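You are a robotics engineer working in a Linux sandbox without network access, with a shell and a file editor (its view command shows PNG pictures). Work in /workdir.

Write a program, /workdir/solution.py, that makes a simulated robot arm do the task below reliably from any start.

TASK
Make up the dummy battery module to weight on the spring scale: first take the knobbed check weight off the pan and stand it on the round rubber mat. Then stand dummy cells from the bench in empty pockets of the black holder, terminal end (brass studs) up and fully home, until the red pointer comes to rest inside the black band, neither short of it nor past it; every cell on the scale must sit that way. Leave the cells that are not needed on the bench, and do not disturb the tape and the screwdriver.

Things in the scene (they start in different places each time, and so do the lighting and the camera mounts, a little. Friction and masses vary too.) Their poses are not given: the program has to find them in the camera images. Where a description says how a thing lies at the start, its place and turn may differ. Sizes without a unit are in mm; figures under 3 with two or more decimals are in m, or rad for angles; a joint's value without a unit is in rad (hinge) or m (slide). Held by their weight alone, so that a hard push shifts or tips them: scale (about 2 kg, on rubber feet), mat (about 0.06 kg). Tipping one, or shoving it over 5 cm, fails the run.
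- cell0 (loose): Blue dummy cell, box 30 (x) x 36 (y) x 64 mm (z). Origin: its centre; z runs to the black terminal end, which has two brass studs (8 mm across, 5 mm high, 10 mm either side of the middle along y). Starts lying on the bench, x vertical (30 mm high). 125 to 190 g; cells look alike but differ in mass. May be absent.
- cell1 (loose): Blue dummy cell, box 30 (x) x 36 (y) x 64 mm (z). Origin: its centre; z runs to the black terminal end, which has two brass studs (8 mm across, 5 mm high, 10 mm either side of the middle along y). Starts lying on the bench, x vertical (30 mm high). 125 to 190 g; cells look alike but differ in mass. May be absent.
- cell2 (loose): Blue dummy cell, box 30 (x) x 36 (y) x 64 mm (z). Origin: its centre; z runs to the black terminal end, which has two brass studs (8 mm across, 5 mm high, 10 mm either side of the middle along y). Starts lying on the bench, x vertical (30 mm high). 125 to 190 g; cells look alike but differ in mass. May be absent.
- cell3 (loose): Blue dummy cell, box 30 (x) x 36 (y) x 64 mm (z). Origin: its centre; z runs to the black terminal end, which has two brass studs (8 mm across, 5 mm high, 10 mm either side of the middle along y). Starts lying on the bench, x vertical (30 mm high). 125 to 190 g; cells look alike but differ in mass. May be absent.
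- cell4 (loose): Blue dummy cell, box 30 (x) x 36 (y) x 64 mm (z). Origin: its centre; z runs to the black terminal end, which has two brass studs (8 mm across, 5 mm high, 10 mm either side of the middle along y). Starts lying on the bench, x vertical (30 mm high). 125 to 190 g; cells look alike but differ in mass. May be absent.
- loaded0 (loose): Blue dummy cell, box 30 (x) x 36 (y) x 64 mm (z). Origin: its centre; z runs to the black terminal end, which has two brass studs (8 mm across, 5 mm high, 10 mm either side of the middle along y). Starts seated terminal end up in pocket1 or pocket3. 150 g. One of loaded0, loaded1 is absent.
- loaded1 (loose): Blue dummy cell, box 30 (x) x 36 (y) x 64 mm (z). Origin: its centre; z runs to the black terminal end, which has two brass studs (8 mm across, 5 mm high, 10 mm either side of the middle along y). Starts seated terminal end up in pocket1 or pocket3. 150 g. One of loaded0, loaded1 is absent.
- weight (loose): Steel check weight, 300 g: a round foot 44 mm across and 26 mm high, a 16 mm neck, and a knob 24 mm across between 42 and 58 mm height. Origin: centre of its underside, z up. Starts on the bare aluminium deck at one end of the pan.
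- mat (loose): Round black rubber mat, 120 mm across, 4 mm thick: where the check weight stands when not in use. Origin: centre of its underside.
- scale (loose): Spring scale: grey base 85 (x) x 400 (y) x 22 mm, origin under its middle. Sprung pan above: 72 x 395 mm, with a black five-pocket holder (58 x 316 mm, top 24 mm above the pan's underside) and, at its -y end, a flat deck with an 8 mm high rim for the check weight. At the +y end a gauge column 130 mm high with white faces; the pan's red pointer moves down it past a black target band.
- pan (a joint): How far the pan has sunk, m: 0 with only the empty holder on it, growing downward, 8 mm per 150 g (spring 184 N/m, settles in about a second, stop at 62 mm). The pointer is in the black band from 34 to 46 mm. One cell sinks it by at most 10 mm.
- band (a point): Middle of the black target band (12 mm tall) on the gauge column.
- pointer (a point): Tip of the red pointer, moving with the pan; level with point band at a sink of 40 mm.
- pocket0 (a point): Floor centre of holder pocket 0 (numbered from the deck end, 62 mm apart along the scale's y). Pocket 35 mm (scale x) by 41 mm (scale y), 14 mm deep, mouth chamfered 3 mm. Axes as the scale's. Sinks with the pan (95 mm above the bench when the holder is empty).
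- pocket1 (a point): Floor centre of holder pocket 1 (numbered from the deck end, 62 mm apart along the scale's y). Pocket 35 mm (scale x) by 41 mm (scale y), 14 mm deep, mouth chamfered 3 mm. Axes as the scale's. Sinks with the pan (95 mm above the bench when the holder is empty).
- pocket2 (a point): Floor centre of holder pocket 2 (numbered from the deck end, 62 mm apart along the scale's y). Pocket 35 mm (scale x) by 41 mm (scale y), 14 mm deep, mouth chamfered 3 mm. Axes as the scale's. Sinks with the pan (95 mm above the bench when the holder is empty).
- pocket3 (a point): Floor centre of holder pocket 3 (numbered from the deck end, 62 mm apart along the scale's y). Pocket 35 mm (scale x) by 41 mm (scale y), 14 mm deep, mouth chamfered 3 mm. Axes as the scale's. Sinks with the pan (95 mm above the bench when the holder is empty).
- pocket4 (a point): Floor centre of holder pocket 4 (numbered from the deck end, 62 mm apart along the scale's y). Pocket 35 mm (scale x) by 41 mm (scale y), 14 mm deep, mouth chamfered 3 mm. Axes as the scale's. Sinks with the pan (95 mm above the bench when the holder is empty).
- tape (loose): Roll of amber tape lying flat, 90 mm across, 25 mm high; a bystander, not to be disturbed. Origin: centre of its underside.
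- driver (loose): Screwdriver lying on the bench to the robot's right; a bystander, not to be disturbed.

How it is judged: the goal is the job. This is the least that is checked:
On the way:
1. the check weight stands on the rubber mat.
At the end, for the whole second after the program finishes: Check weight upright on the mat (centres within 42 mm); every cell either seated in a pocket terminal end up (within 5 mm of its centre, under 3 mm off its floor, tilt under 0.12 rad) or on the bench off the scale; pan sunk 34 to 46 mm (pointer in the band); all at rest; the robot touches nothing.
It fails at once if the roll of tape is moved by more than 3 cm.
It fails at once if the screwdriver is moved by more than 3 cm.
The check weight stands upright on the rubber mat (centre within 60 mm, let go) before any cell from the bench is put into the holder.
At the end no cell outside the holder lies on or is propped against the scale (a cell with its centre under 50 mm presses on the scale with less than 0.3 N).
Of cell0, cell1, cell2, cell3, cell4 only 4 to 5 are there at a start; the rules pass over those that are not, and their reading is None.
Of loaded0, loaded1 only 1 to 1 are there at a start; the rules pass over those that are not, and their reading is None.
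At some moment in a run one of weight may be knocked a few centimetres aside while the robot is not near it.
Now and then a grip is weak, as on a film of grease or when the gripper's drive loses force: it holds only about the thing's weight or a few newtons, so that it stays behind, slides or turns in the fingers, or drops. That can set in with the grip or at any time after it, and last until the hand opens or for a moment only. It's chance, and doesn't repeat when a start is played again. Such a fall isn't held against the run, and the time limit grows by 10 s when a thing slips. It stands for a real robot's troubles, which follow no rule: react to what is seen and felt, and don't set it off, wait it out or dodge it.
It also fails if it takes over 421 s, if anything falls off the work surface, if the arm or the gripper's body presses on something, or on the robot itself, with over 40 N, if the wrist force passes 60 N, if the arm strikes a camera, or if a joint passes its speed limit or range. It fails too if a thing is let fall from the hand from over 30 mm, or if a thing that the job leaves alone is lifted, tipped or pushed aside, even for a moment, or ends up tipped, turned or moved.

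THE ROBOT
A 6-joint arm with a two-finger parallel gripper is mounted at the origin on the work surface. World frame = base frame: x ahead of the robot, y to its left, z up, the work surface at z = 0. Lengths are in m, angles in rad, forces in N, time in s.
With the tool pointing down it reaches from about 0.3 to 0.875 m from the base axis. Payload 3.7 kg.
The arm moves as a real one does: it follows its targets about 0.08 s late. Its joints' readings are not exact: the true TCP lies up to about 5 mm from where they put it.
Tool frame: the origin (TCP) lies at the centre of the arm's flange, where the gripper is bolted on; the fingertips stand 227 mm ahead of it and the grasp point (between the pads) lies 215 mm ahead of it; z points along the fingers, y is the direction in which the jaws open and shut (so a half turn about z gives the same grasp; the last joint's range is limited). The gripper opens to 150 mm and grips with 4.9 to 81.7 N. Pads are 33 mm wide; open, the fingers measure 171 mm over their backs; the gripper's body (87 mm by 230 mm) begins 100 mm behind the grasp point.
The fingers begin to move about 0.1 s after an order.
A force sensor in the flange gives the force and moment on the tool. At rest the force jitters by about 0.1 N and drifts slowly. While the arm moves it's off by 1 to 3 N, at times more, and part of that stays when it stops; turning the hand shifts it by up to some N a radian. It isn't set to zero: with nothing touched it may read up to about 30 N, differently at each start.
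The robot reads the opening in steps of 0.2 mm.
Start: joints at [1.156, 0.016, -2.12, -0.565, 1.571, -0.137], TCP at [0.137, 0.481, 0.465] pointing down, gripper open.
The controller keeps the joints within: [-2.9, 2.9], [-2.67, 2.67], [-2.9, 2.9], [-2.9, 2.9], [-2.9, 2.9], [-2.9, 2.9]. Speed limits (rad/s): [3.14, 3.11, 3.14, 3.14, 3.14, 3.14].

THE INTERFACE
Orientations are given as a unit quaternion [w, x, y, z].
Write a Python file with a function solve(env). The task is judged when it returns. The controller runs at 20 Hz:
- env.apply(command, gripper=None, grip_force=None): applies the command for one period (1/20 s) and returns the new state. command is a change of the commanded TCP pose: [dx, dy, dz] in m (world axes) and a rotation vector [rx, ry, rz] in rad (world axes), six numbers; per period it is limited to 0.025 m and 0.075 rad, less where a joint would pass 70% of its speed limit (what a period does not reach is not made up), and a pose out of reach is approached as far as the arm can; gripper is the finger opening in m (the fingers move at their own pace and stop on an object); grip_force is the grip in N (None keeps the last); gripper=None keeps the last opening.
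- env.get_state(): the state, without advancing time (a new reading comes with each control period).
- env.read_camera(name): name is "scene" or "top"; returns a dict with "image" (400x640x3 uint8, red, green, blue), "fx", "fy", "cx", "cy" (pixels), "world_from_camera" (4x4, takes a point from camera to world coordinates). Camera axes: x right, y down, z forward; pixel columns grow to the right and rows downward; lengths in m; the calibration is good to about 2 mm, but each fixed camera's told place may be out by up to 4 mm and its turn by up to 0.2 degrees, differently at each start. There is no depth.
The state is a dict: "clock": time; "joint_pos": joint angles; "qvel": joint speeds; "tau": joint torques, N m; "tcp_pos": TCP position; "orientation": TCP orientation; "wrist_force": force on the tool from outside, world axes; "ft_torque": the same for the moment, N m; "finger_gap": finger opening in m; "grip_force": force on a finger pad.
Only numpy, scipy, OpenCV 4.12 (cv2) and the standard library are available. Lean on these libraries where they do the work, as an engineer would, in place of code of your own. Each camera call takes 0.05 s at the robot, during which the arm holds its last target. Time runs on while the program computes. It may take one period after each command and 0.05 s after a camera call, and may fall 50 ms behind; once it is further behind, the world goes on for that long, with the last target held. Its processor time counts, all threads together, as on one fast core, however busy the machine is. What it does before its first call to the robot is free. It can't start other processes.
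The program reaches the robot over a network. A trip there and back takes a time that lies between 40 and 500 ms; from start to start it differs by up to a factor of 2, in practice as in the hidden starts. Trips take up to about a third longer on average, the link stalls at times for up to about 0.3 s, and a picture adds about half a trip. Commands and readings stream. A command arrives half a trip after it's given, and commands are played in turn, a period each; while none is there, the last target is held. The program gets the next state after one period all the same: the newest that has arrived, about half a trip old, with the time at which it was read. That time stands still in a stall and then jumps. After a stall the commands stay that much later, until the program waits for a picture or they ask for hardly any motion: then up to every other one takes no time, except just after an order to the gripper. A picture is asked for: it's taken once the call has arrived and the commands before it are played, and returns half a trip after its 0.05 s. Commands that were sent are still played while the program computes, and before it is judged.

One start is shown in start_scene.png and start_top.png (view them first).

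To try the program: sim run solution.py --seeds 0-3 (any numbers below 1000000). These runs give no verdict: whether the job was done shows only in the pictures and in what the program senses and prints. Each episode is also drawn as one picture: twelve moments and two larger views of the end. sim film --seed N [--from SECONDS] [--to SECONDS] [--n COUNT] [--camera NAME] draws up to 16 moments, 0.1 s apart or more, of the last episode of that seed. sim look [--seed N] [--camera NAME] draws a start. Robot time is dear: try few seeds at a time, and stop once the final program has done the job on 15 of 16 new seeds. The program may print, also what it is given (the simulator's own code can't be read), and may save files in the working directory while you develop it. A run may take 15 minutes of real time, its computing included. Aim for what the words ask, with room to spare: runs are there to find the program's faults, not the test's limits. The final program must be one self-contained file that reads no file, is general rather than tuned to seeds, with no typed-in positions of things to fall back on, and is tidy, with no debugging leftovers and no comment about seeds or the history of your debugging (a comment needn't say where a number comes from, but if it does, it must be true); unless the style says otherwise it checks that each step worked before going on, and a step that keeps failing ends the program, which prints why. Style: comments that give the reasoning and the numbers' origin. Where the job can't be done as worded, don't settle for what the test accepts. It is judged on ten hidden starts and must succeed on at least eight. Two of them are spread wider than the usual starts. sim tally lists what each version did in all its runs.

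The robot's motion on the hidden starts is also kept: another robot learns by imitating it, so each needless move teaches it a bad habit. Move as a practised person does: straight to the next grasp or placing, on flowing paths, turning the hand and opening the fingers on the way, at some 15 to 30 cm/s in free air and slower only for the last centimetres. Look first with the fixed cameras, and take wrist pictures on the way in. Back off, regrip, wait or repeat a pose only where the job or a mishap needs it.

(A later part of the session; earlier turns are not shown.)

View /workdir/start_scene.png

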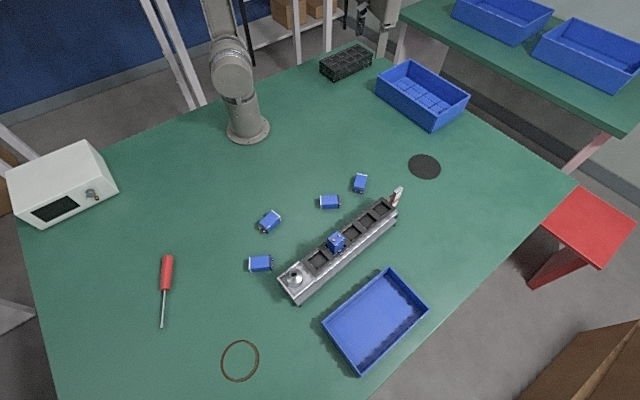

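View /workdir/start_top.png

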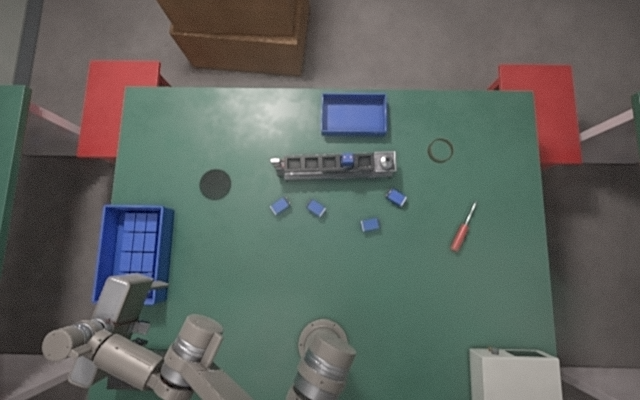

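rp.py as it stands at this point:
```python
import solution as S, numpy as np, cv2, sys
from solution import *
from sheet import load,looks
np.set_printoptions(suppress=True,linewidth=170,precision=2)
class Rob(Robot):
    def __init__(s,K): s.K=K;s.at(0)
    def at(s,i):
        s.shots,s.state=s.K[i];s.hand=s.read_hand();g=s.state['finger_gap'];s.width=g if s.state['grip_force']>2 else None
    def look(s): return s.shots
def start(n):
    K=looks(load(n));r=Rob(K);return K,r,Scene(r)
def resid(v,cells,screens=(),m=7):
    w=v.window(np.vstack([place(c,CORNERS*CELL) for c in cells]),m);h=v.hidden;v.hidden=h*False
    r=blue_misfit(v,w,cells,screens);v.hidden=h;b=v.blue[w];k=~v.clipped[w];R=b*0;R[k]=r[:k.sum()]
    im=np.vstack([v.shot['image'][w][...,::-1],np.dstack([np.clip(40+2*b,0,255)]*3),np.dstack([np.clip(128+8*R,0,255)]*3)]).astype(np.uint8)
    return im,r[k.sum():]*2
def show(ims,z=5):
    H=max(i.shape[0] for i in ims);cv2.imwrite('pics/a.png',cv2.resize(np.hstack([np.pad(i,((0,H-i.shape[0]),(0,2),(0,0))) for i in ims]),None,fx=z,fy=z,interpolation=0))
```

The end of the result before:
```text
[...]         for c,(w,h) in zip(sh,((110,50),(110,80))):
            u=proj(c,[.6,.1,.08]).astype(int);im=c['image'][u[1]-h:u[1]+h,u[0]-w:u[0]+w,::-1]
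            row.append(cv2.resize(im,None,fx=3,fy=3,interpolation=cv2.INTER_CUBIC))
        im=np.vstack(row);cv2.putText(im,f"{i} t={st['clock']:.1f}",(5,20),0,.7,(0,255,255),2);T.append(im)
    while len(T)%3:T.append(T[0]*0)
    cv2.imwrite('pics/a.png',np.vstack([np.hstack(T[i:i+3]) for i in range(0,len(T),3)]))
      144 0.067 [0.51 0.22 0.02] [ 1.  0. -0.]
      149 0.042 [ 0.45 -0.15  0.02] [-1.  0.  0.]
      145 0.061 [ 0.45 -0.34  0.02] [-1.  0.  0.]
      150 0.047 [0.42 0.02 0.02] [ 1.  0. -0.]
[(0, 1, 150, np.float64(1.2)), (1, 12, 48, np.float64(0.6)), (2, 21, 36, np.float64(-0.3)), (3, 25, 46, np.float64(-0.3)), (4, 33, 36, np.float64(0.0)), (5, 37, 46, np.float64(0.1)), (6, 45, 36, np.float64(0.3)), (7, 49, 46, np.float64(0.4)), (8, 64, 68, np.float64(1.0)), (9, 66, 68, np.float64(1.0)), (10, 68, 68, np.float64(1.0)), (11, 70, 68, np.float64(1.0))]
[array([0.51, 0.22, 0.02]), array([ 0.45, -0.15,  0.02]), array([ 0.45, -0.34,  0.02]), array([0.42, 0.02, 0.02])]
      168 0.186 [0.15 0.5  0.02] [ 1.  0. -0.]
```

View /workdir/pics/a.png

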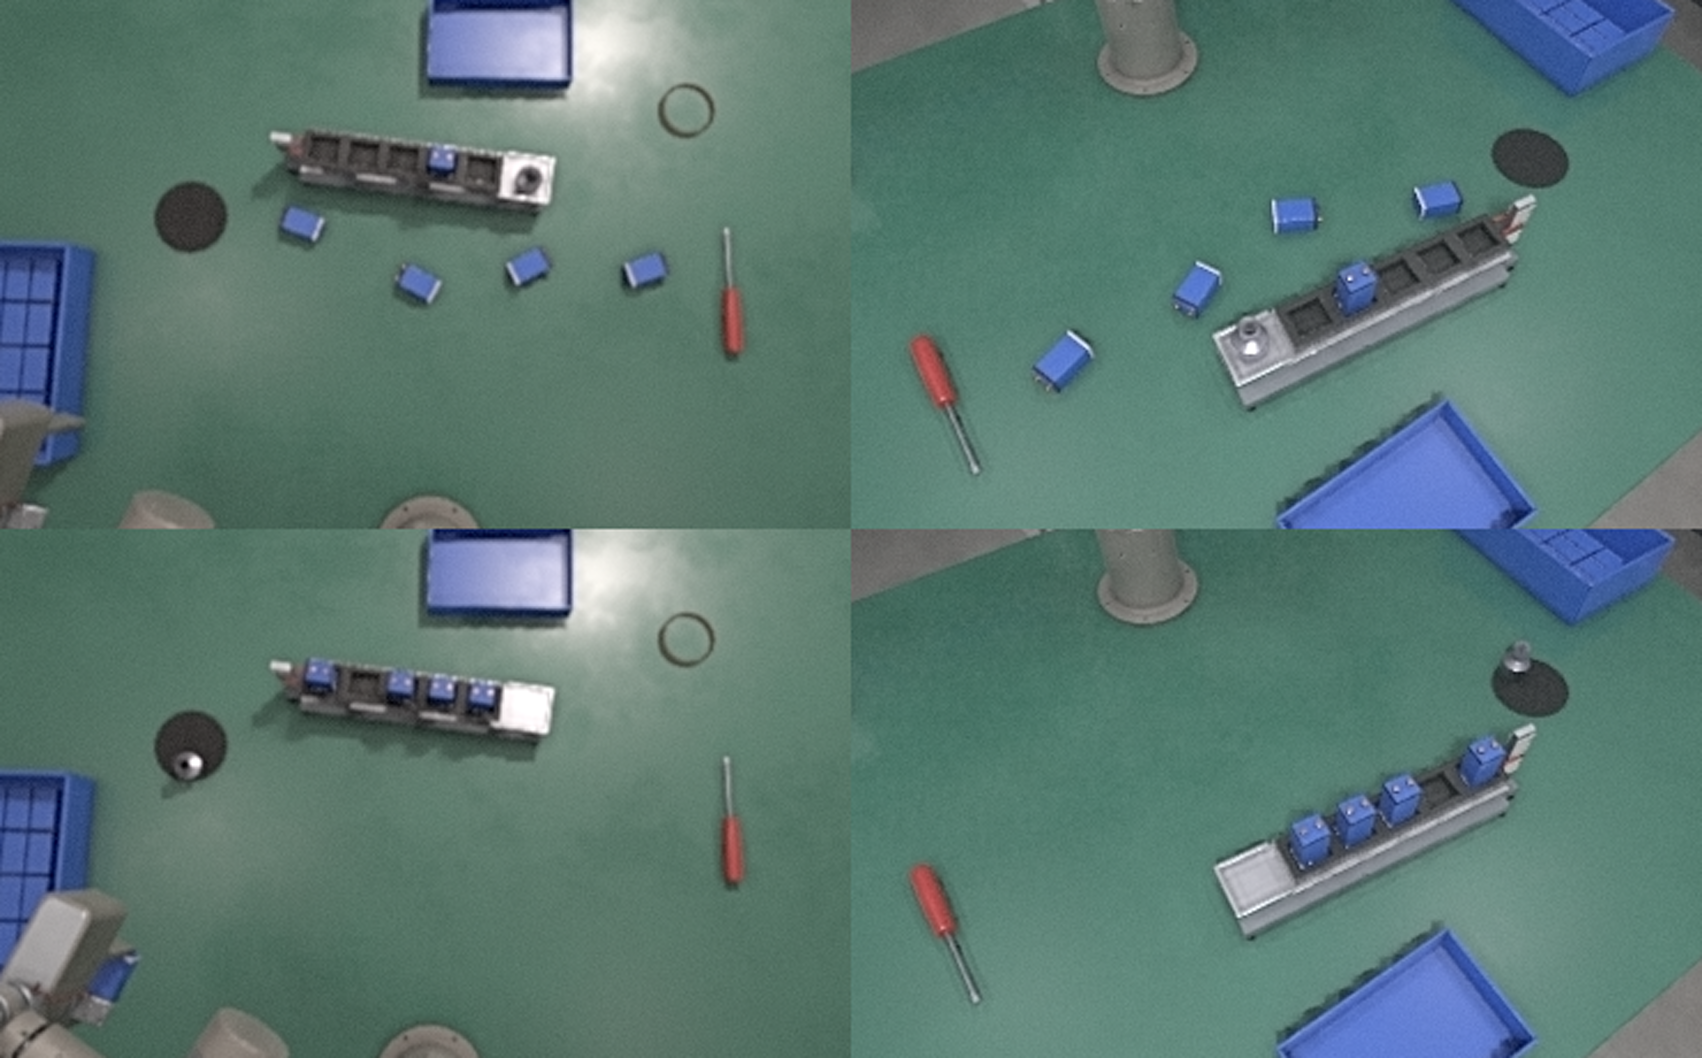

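```bash
cd /workdir && sim film --seed 23 --from 51 --to 61 --n 16; cat > t26.py <<'E'
from rp import *
L=load(18)
for e in L:
    if e[0]=='apply' and 50<e[3]['clock']<61:
        s=e[3];h=arm_points(s['joint_pos'])[2]
        if e[2] or round(s['clock']*20)%4==0: print(round(s['clock'],2),e[2],(h[:3,3]*1e3).round(),h[:3,2],h[:3,1],round(s['finger_gap']*1e3,1),round(s['grip_force'],1),np.array(s['wrist_force']))
E
python3 t26.py
```

```text
picture: /workdir/pics/part_1_23.png
50.01 {} [522. 203. 135.] [ 0.49 -0.06 -0.87] [-0.16 -0.99 -0.02] 92.9 0.0 [-8.33 -0.47  1.13]
50.18 {} [520. 207. 123.] [ 0.38 -0.05 -0.92] [-0.19 -0.98 -0.03] 92.9 0.0 [-8.19 -0.52  0.87]
50.18 {} [520. 207. 123.] [ 0.38 -0.05 -0.92] [-0.19 -0.98 -0.03] 92.9 0.0 [-8.19 -0.52  0.87]
50.18 {} [520. 207. 123.] [ 0.38 -0.05 -0.92] [-0.19 -0.98 -0.03] 92.9 0.0 [-8.19 -0.52  0.87]
50.42 {} [518. 212. 108.] [ 0.22 -0.03 -0.98] [-0.25 -0.97 -0.02] 92.9 0.0 [-7.62 -0.85 -1.41]
50.61 {} [513. 213.  99.] [ 0.16 -0.03 -0.99] [-0.27 -0.96 -0.02] 92.9 0.0 [-9.11 -0.51 -2.7 ]
50.77 {} [515. 217.  89.] [ 0.05 -0.01 -1.  ] [-0.31 -0.95 -0.01] 92.9 0.0 [-7.67 -0.97 -0.11]
50.83 {} [515. 218.  85.] [ 0.04 -0.   -1.  ] [-0.32 -0.95 -0.01] 92.9 0.0 [-7.75 -1.14  0.27]
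51.02 {} [513. 218.  56.] [ 0. -0. -1.] [-0.34 -0.94  0.  ] 92.9 0.0 [-8.52 -1.03 -0.07]
51.2 {'gripper': 0.0, 'grip_force': 22.0} [511. 218.  32.] [-0. -0. -1.] [-0.34 -0.94  0.  ] 92.9 0.0 [-8.68 -0.94 -1.45]
51.42 {} [513. 218.  22.] [ 0. -0. -1.] [-0.34 -0.94  0.  ] 92.9 0.0 [-8.63 -0.88 -0.85]
51.62 {} [513. 218.  19.] [ 0. -0. -1.] [-0.34 -0.94  0.  ] 92.9 0.0 [-8.83 -0.87 -0.31]
51.83 {} [513. 218.  20.] [ 0. -0. -1.] [-0.34 -0.94 -0.  ] 68.9 22.5 [-10.09  -3.67   1.64]
51.98 {} [513. 218.  20.] [ 0. -0. -1.] [-0.34 -0.94 -0.  ] 68.7 22.0 [-9.58 -1.97  1.79]
52.02 {} [513. 218.  20.] [ 0. -0. -1.] [-0.34 -0.94 -0.  ] 68.7 22.0 [-11.15  -2.66   4.04]
52.21 {} [513. 218.  20.] [ 0. -0. -1.] [-0.34 -0.94 -0.  ] 68.7 22.0 [-12.06  -2.62   5.95]
52.4 {} [512. 218.  20.] [-0. -0. -1.] [-0.34 -0.94  0.  ] 68.7 22.0 [-8.92 -0.26 -2.48]
52.77 {} [512. 218.  67.] [ 0. -0. -1.] [-0.33 -0.94  0.  ] 68.7 22.0 [-9.08 -0.31 -1.69]
52.79 {} [512. 218.  69.] [ 0. -0. -1.] [-0.33 -0.94  0.  ] 68.7 22.0 [-9.18 -0.33 -2.37]
53.02 {} [508. 217.  90.] [ 0.01  0.   -1.  ] [-0.2  -0.98 -0.  ] 68.7 22.0 [-8.36 -0.27 -1.86]
53.23 {} [495. 212.  90.] [-0. -0. -1.] [ 0.02 -1.    0.  ] 68.7 22.0 [-7.45 -0.78 -1.89]
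53.38 {} [487. 209.  90.] [-0. -0. -1.] [ 0.19 -0.98  0.  ] 68.7 22.0 [-7.19  0.07 -2.71]
53.42 {} [485. 208.  89.] [ 0. -0. -1.] [ 0.25 -0.97  0.  ] 68.7 22.0 [-6.03  0.11 -1.74]
53.61 {} [481. 206.  82.] [ 0.01  0.   -1.  ] [ 0.37 -0.93  0.  ] 68.7 22.0 [-5.71  0.25 -1.2 ]
53.8 {} [479. 205.  55.] [ 0.  0. -1.] [ 0.39 -0.92  0.  ] 68.7 22.0 [-6.92  0.45 -2.83]
53.98 {} [478. 205.  33.] [-0. -0. -1.] [ 0.39 -0.92  0.  ] 68.7 22.0 [-7.16  0.92 -3.13]
54.11 {'gripper': 0.088676} [478. 205.  26.] [ 0.  0. -1.] [ 0.39 -0.92  0.  ] 68.7 22.0 [-5.57  0.98 -2.69]
54.22 {} [479. 205.  23.] [ 0.  0. -1.] [ 0.39 -0.92  0.  ] 68.7 22.0 [-6.59  1.5  -2.88]
54.4 {} [479. 205.  21.] [ 0.  0. -1.] [ 0.39 -0.92  0.  ] 68.7 22.0 [-6.32  0.73 -2.13]
54.61 {} [479. 205.  21.] [ 0.  0. -1.] [ 0.39 -0.92  0.  ] 85.5 0.0 [-6.28  0.81 -0.59]
54.64 {'gripper': np.float64(0.06)} [479. 205.  21.] [ 0.  0. -1.] [ 0.39 -0.92  0.  ] 87.1 0.0 [-6.34  0.97 -0.45]
54.83 {} [479. 205.  21.] [ 0.  0. -1.] [ 0.39 -0.92  0.  ] 88.7 0.0 [-6.07  0.8  -0.71]
54.99 {} [479. 205.  21.] [ 0.  0. -1.] [ 0.39 -0.92  0.  ] 88.7 0.0 [-5.89  0.55 -0.76]
55.18 {} [478. 205.  22.] [ 0.  0. -1.] [ 0.39 -0.92  0.  ] 68.9 22.4 [-5.33 -0.54 -1.72]
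55.39 {} [476. 204.  37.] [-0.01 -0.   -1.  ] [ 0.39 -0.92  0.  ] 68.5 22.0 [-6.76  1.06 -3.47]
55.59 {} [478. 204.  60.] [ 0.   -0.04 -1.  ] [ 0.46 -0.89  0.04] 68.5 22.0 [-6.55  1.02 -2.21]
55.82 {} [477. 206.  67.] [ 0.01 -0.15 -0.99] [ 0.64 -0.76  0.12] 68.5 22.0 [-5.86  1.52 -2.14]
56.02 {} [476. 207.  72.] [ 0.02 -0.26 -0.97] [ 0.78 -0.6   0.18] 68.5 22.0 [-6.13  2.08 -2.29]
56.19 {} [476. 208.  77.] [ 0.05 -0.34 -0.94] [ 0.88 -0.44  0.21] 68.5 22.0 [-5.17  2.78 -2.6 ]
56.38 {} [476. 209.  82.] [ 0.09 -0.43 -0.9 ] [ 0.95 -0.24  0.21] 68.5 22.0 [-5.57  3.3  -1.53]
56.4 {} [476. 210.  83.] [ 0.09 -0.43 -0.9 ] [ 0.95 -0.23  0.21] 68.5 22.0 [-5.32  3.49 -2.29]
56.6 {} [475. 211.  87.] [ 0.14 -0.51 -0.85] [ 0.98 -0.02  0.17] 68.5 22.0 [-5.28  3.75 -3.44]
56.61 {} [475. 211.  87.] [ 0.14 -0.52 -0.84] [ 0.99 -0.01  0.17] 68.5 22.0 [-5.62  3.54 -3.51]
56.79 {} [475. 212.  92.] [ 0.2  -0.58 -0.79] [0.98 0.18 0.11] 68.5 22.0 [-6.68  3.95 -3.36]
56.82 {} [475. 212.  93.] [ 0.2  -0.59 -0.78] [0.97 0.2  0.1 ] 68.5 22.0 [-6.88  4.34 -3.52]
56.98 {} [475. 214.  94.] [ 0.25 -0.63 -0.74] [0.94 0.33 0.04] 68.5 22.0 [-6.77  3.08 -3.25]
57.02 {} [475. 214.  91.] [ 0.26 -0.64 -0.73] [0.94 0.35 0.03] 68.5 22.0 [-6.34  4.45 -2.79]
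57.19 {} [475. 215.  72.] [ 0.27 -0.65 -0.71] [0.92 0.39 0.  ] 68.5 22.0 [-6.26  3.96 -3.33]
57.38 {'gripper': 0.0, 'grip_force': 22.0} [474. 214.  46.] [ 0.27 -0.65 -0.71] [ 0.92  0.39 -0.  ] 68.5 22.0 [-6.57  4.25 -4.24]
57.79 {} [474. 214.  27.] [ 0.27 -0.65 -0.71] [ 0.92  0.39 -0.  ] 68.5 22.0 [-6.87  4.78 -3.43]
58.17 {} [474. 214.  27.] [ 0.28 -0.65 -0.71] [0.92 0.39 0.  ] 68.5 22.0 [-6.8   4.68 -3.03]
58.23 {} [474. 214.  27.] [ 0.28 -0.65 -0.71] [0.92 0.39 0.  ] 68.5 22.0 [-6.8   4.73 -3.11]
58.4 {} [474. 214.  27.] [ 0.27 -0.65 -0.71] [ 0.92  0.39 -0.  ] 68.5 22.0 [-6.88  4.98 -3.3 ]
58.58 {} [474. 214.  27.] [ 0.28 -0.65 -0.71] [0.92 0.39 0.  ] 68.5 22.0 [-6.88  4.67 -2.95]
58.79 {} [474. 214.  27.] [ 0.28 -0.65 -0.71] [0.92 0.39 0.  ] 68.5 22.0 [-7.14  4.68 -3.27]
58.98 {} [474. 214.  27.] [ 0.28 -0.65 -0.71] [0.92 0.39 0.  ] 68.5 22.0 [-6.94  4.63 -3.29]
59.19 {} [474. 214.  27.] [ 0.28 -0.65 -0.71] [0.92 0.39 0.  ] 68.5 22.0 [-6.99  4.7  -3.25]
59.42 {} [474. 214.  27.] [ 0.28 -0.65 -0.71] [0.92 0.39 0.  ] 68.5 22.0 [-6.95  4.64 -3.23]
59.62 {} [474. 214.  27.] [ 0.28 -0.65 -0.71] [0.92 0.39 0.  ] 68.5 22.0 [-6.96  4.6  -3.4 ]
59.82 {} [474. 214.  27.] [ 0.28 -0.65 -0.71] [0.92 0.39 0.  ] 68.5 22.0 [-6.78  4.46 -3.07]
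60.01 {} [474. 214.  27.] [ 0.28 -0.65 -0.71] [0.92 0.39 0.  ] 68.5 22.0 [-6.95  4.61 -3.27]
60.17 {} [474. 214.  27.] [ 0.28 -0.65 -0.71] [0.92 0.39 0.  ] 68.5 22.0 [-6.87  4.57 -3.29]
60.22 {} [474. 214.  27.] [ 0.28 -0.65 -0.71] [0.92 0.39 0.  ] 68.5 22.0 [-6.9   4.46 -3.  ]
60.4 {} [474. 214.  27.] [ 0.28 -0.65 -0.71] [0.92 0.39 0.  ] 68.5 22.0 [-6.73  4.52 -3.24]
60.52 {'gripper': np.float64(0.06)} [474. 214.  27.] [ 0.28 -0.65 -0.71] [0.92 0.39 0.  ] 68.5 22.0 [-6.95  4.56 -3.41]
60.62 {} [474. 214.  27.] [ 0.28 -0.65 -0.71] [0.92 0.39 0.  ] 68.5 22.0 [-6.74  4.46 -3.28]
60.62 {} [474. 214.  27.] [ 0.28 -0.65 -0.71] [0.92 0.39 0.  ] 68.5 22.0 [-7.07  4.6  -3.37]
60.82 {} [474. 214.  27.] [ 0.28 -0.65 -0.71] [0.92 0.39 0.  ] 68.5 22.0 [-6.97  4.61 -3.21]
```

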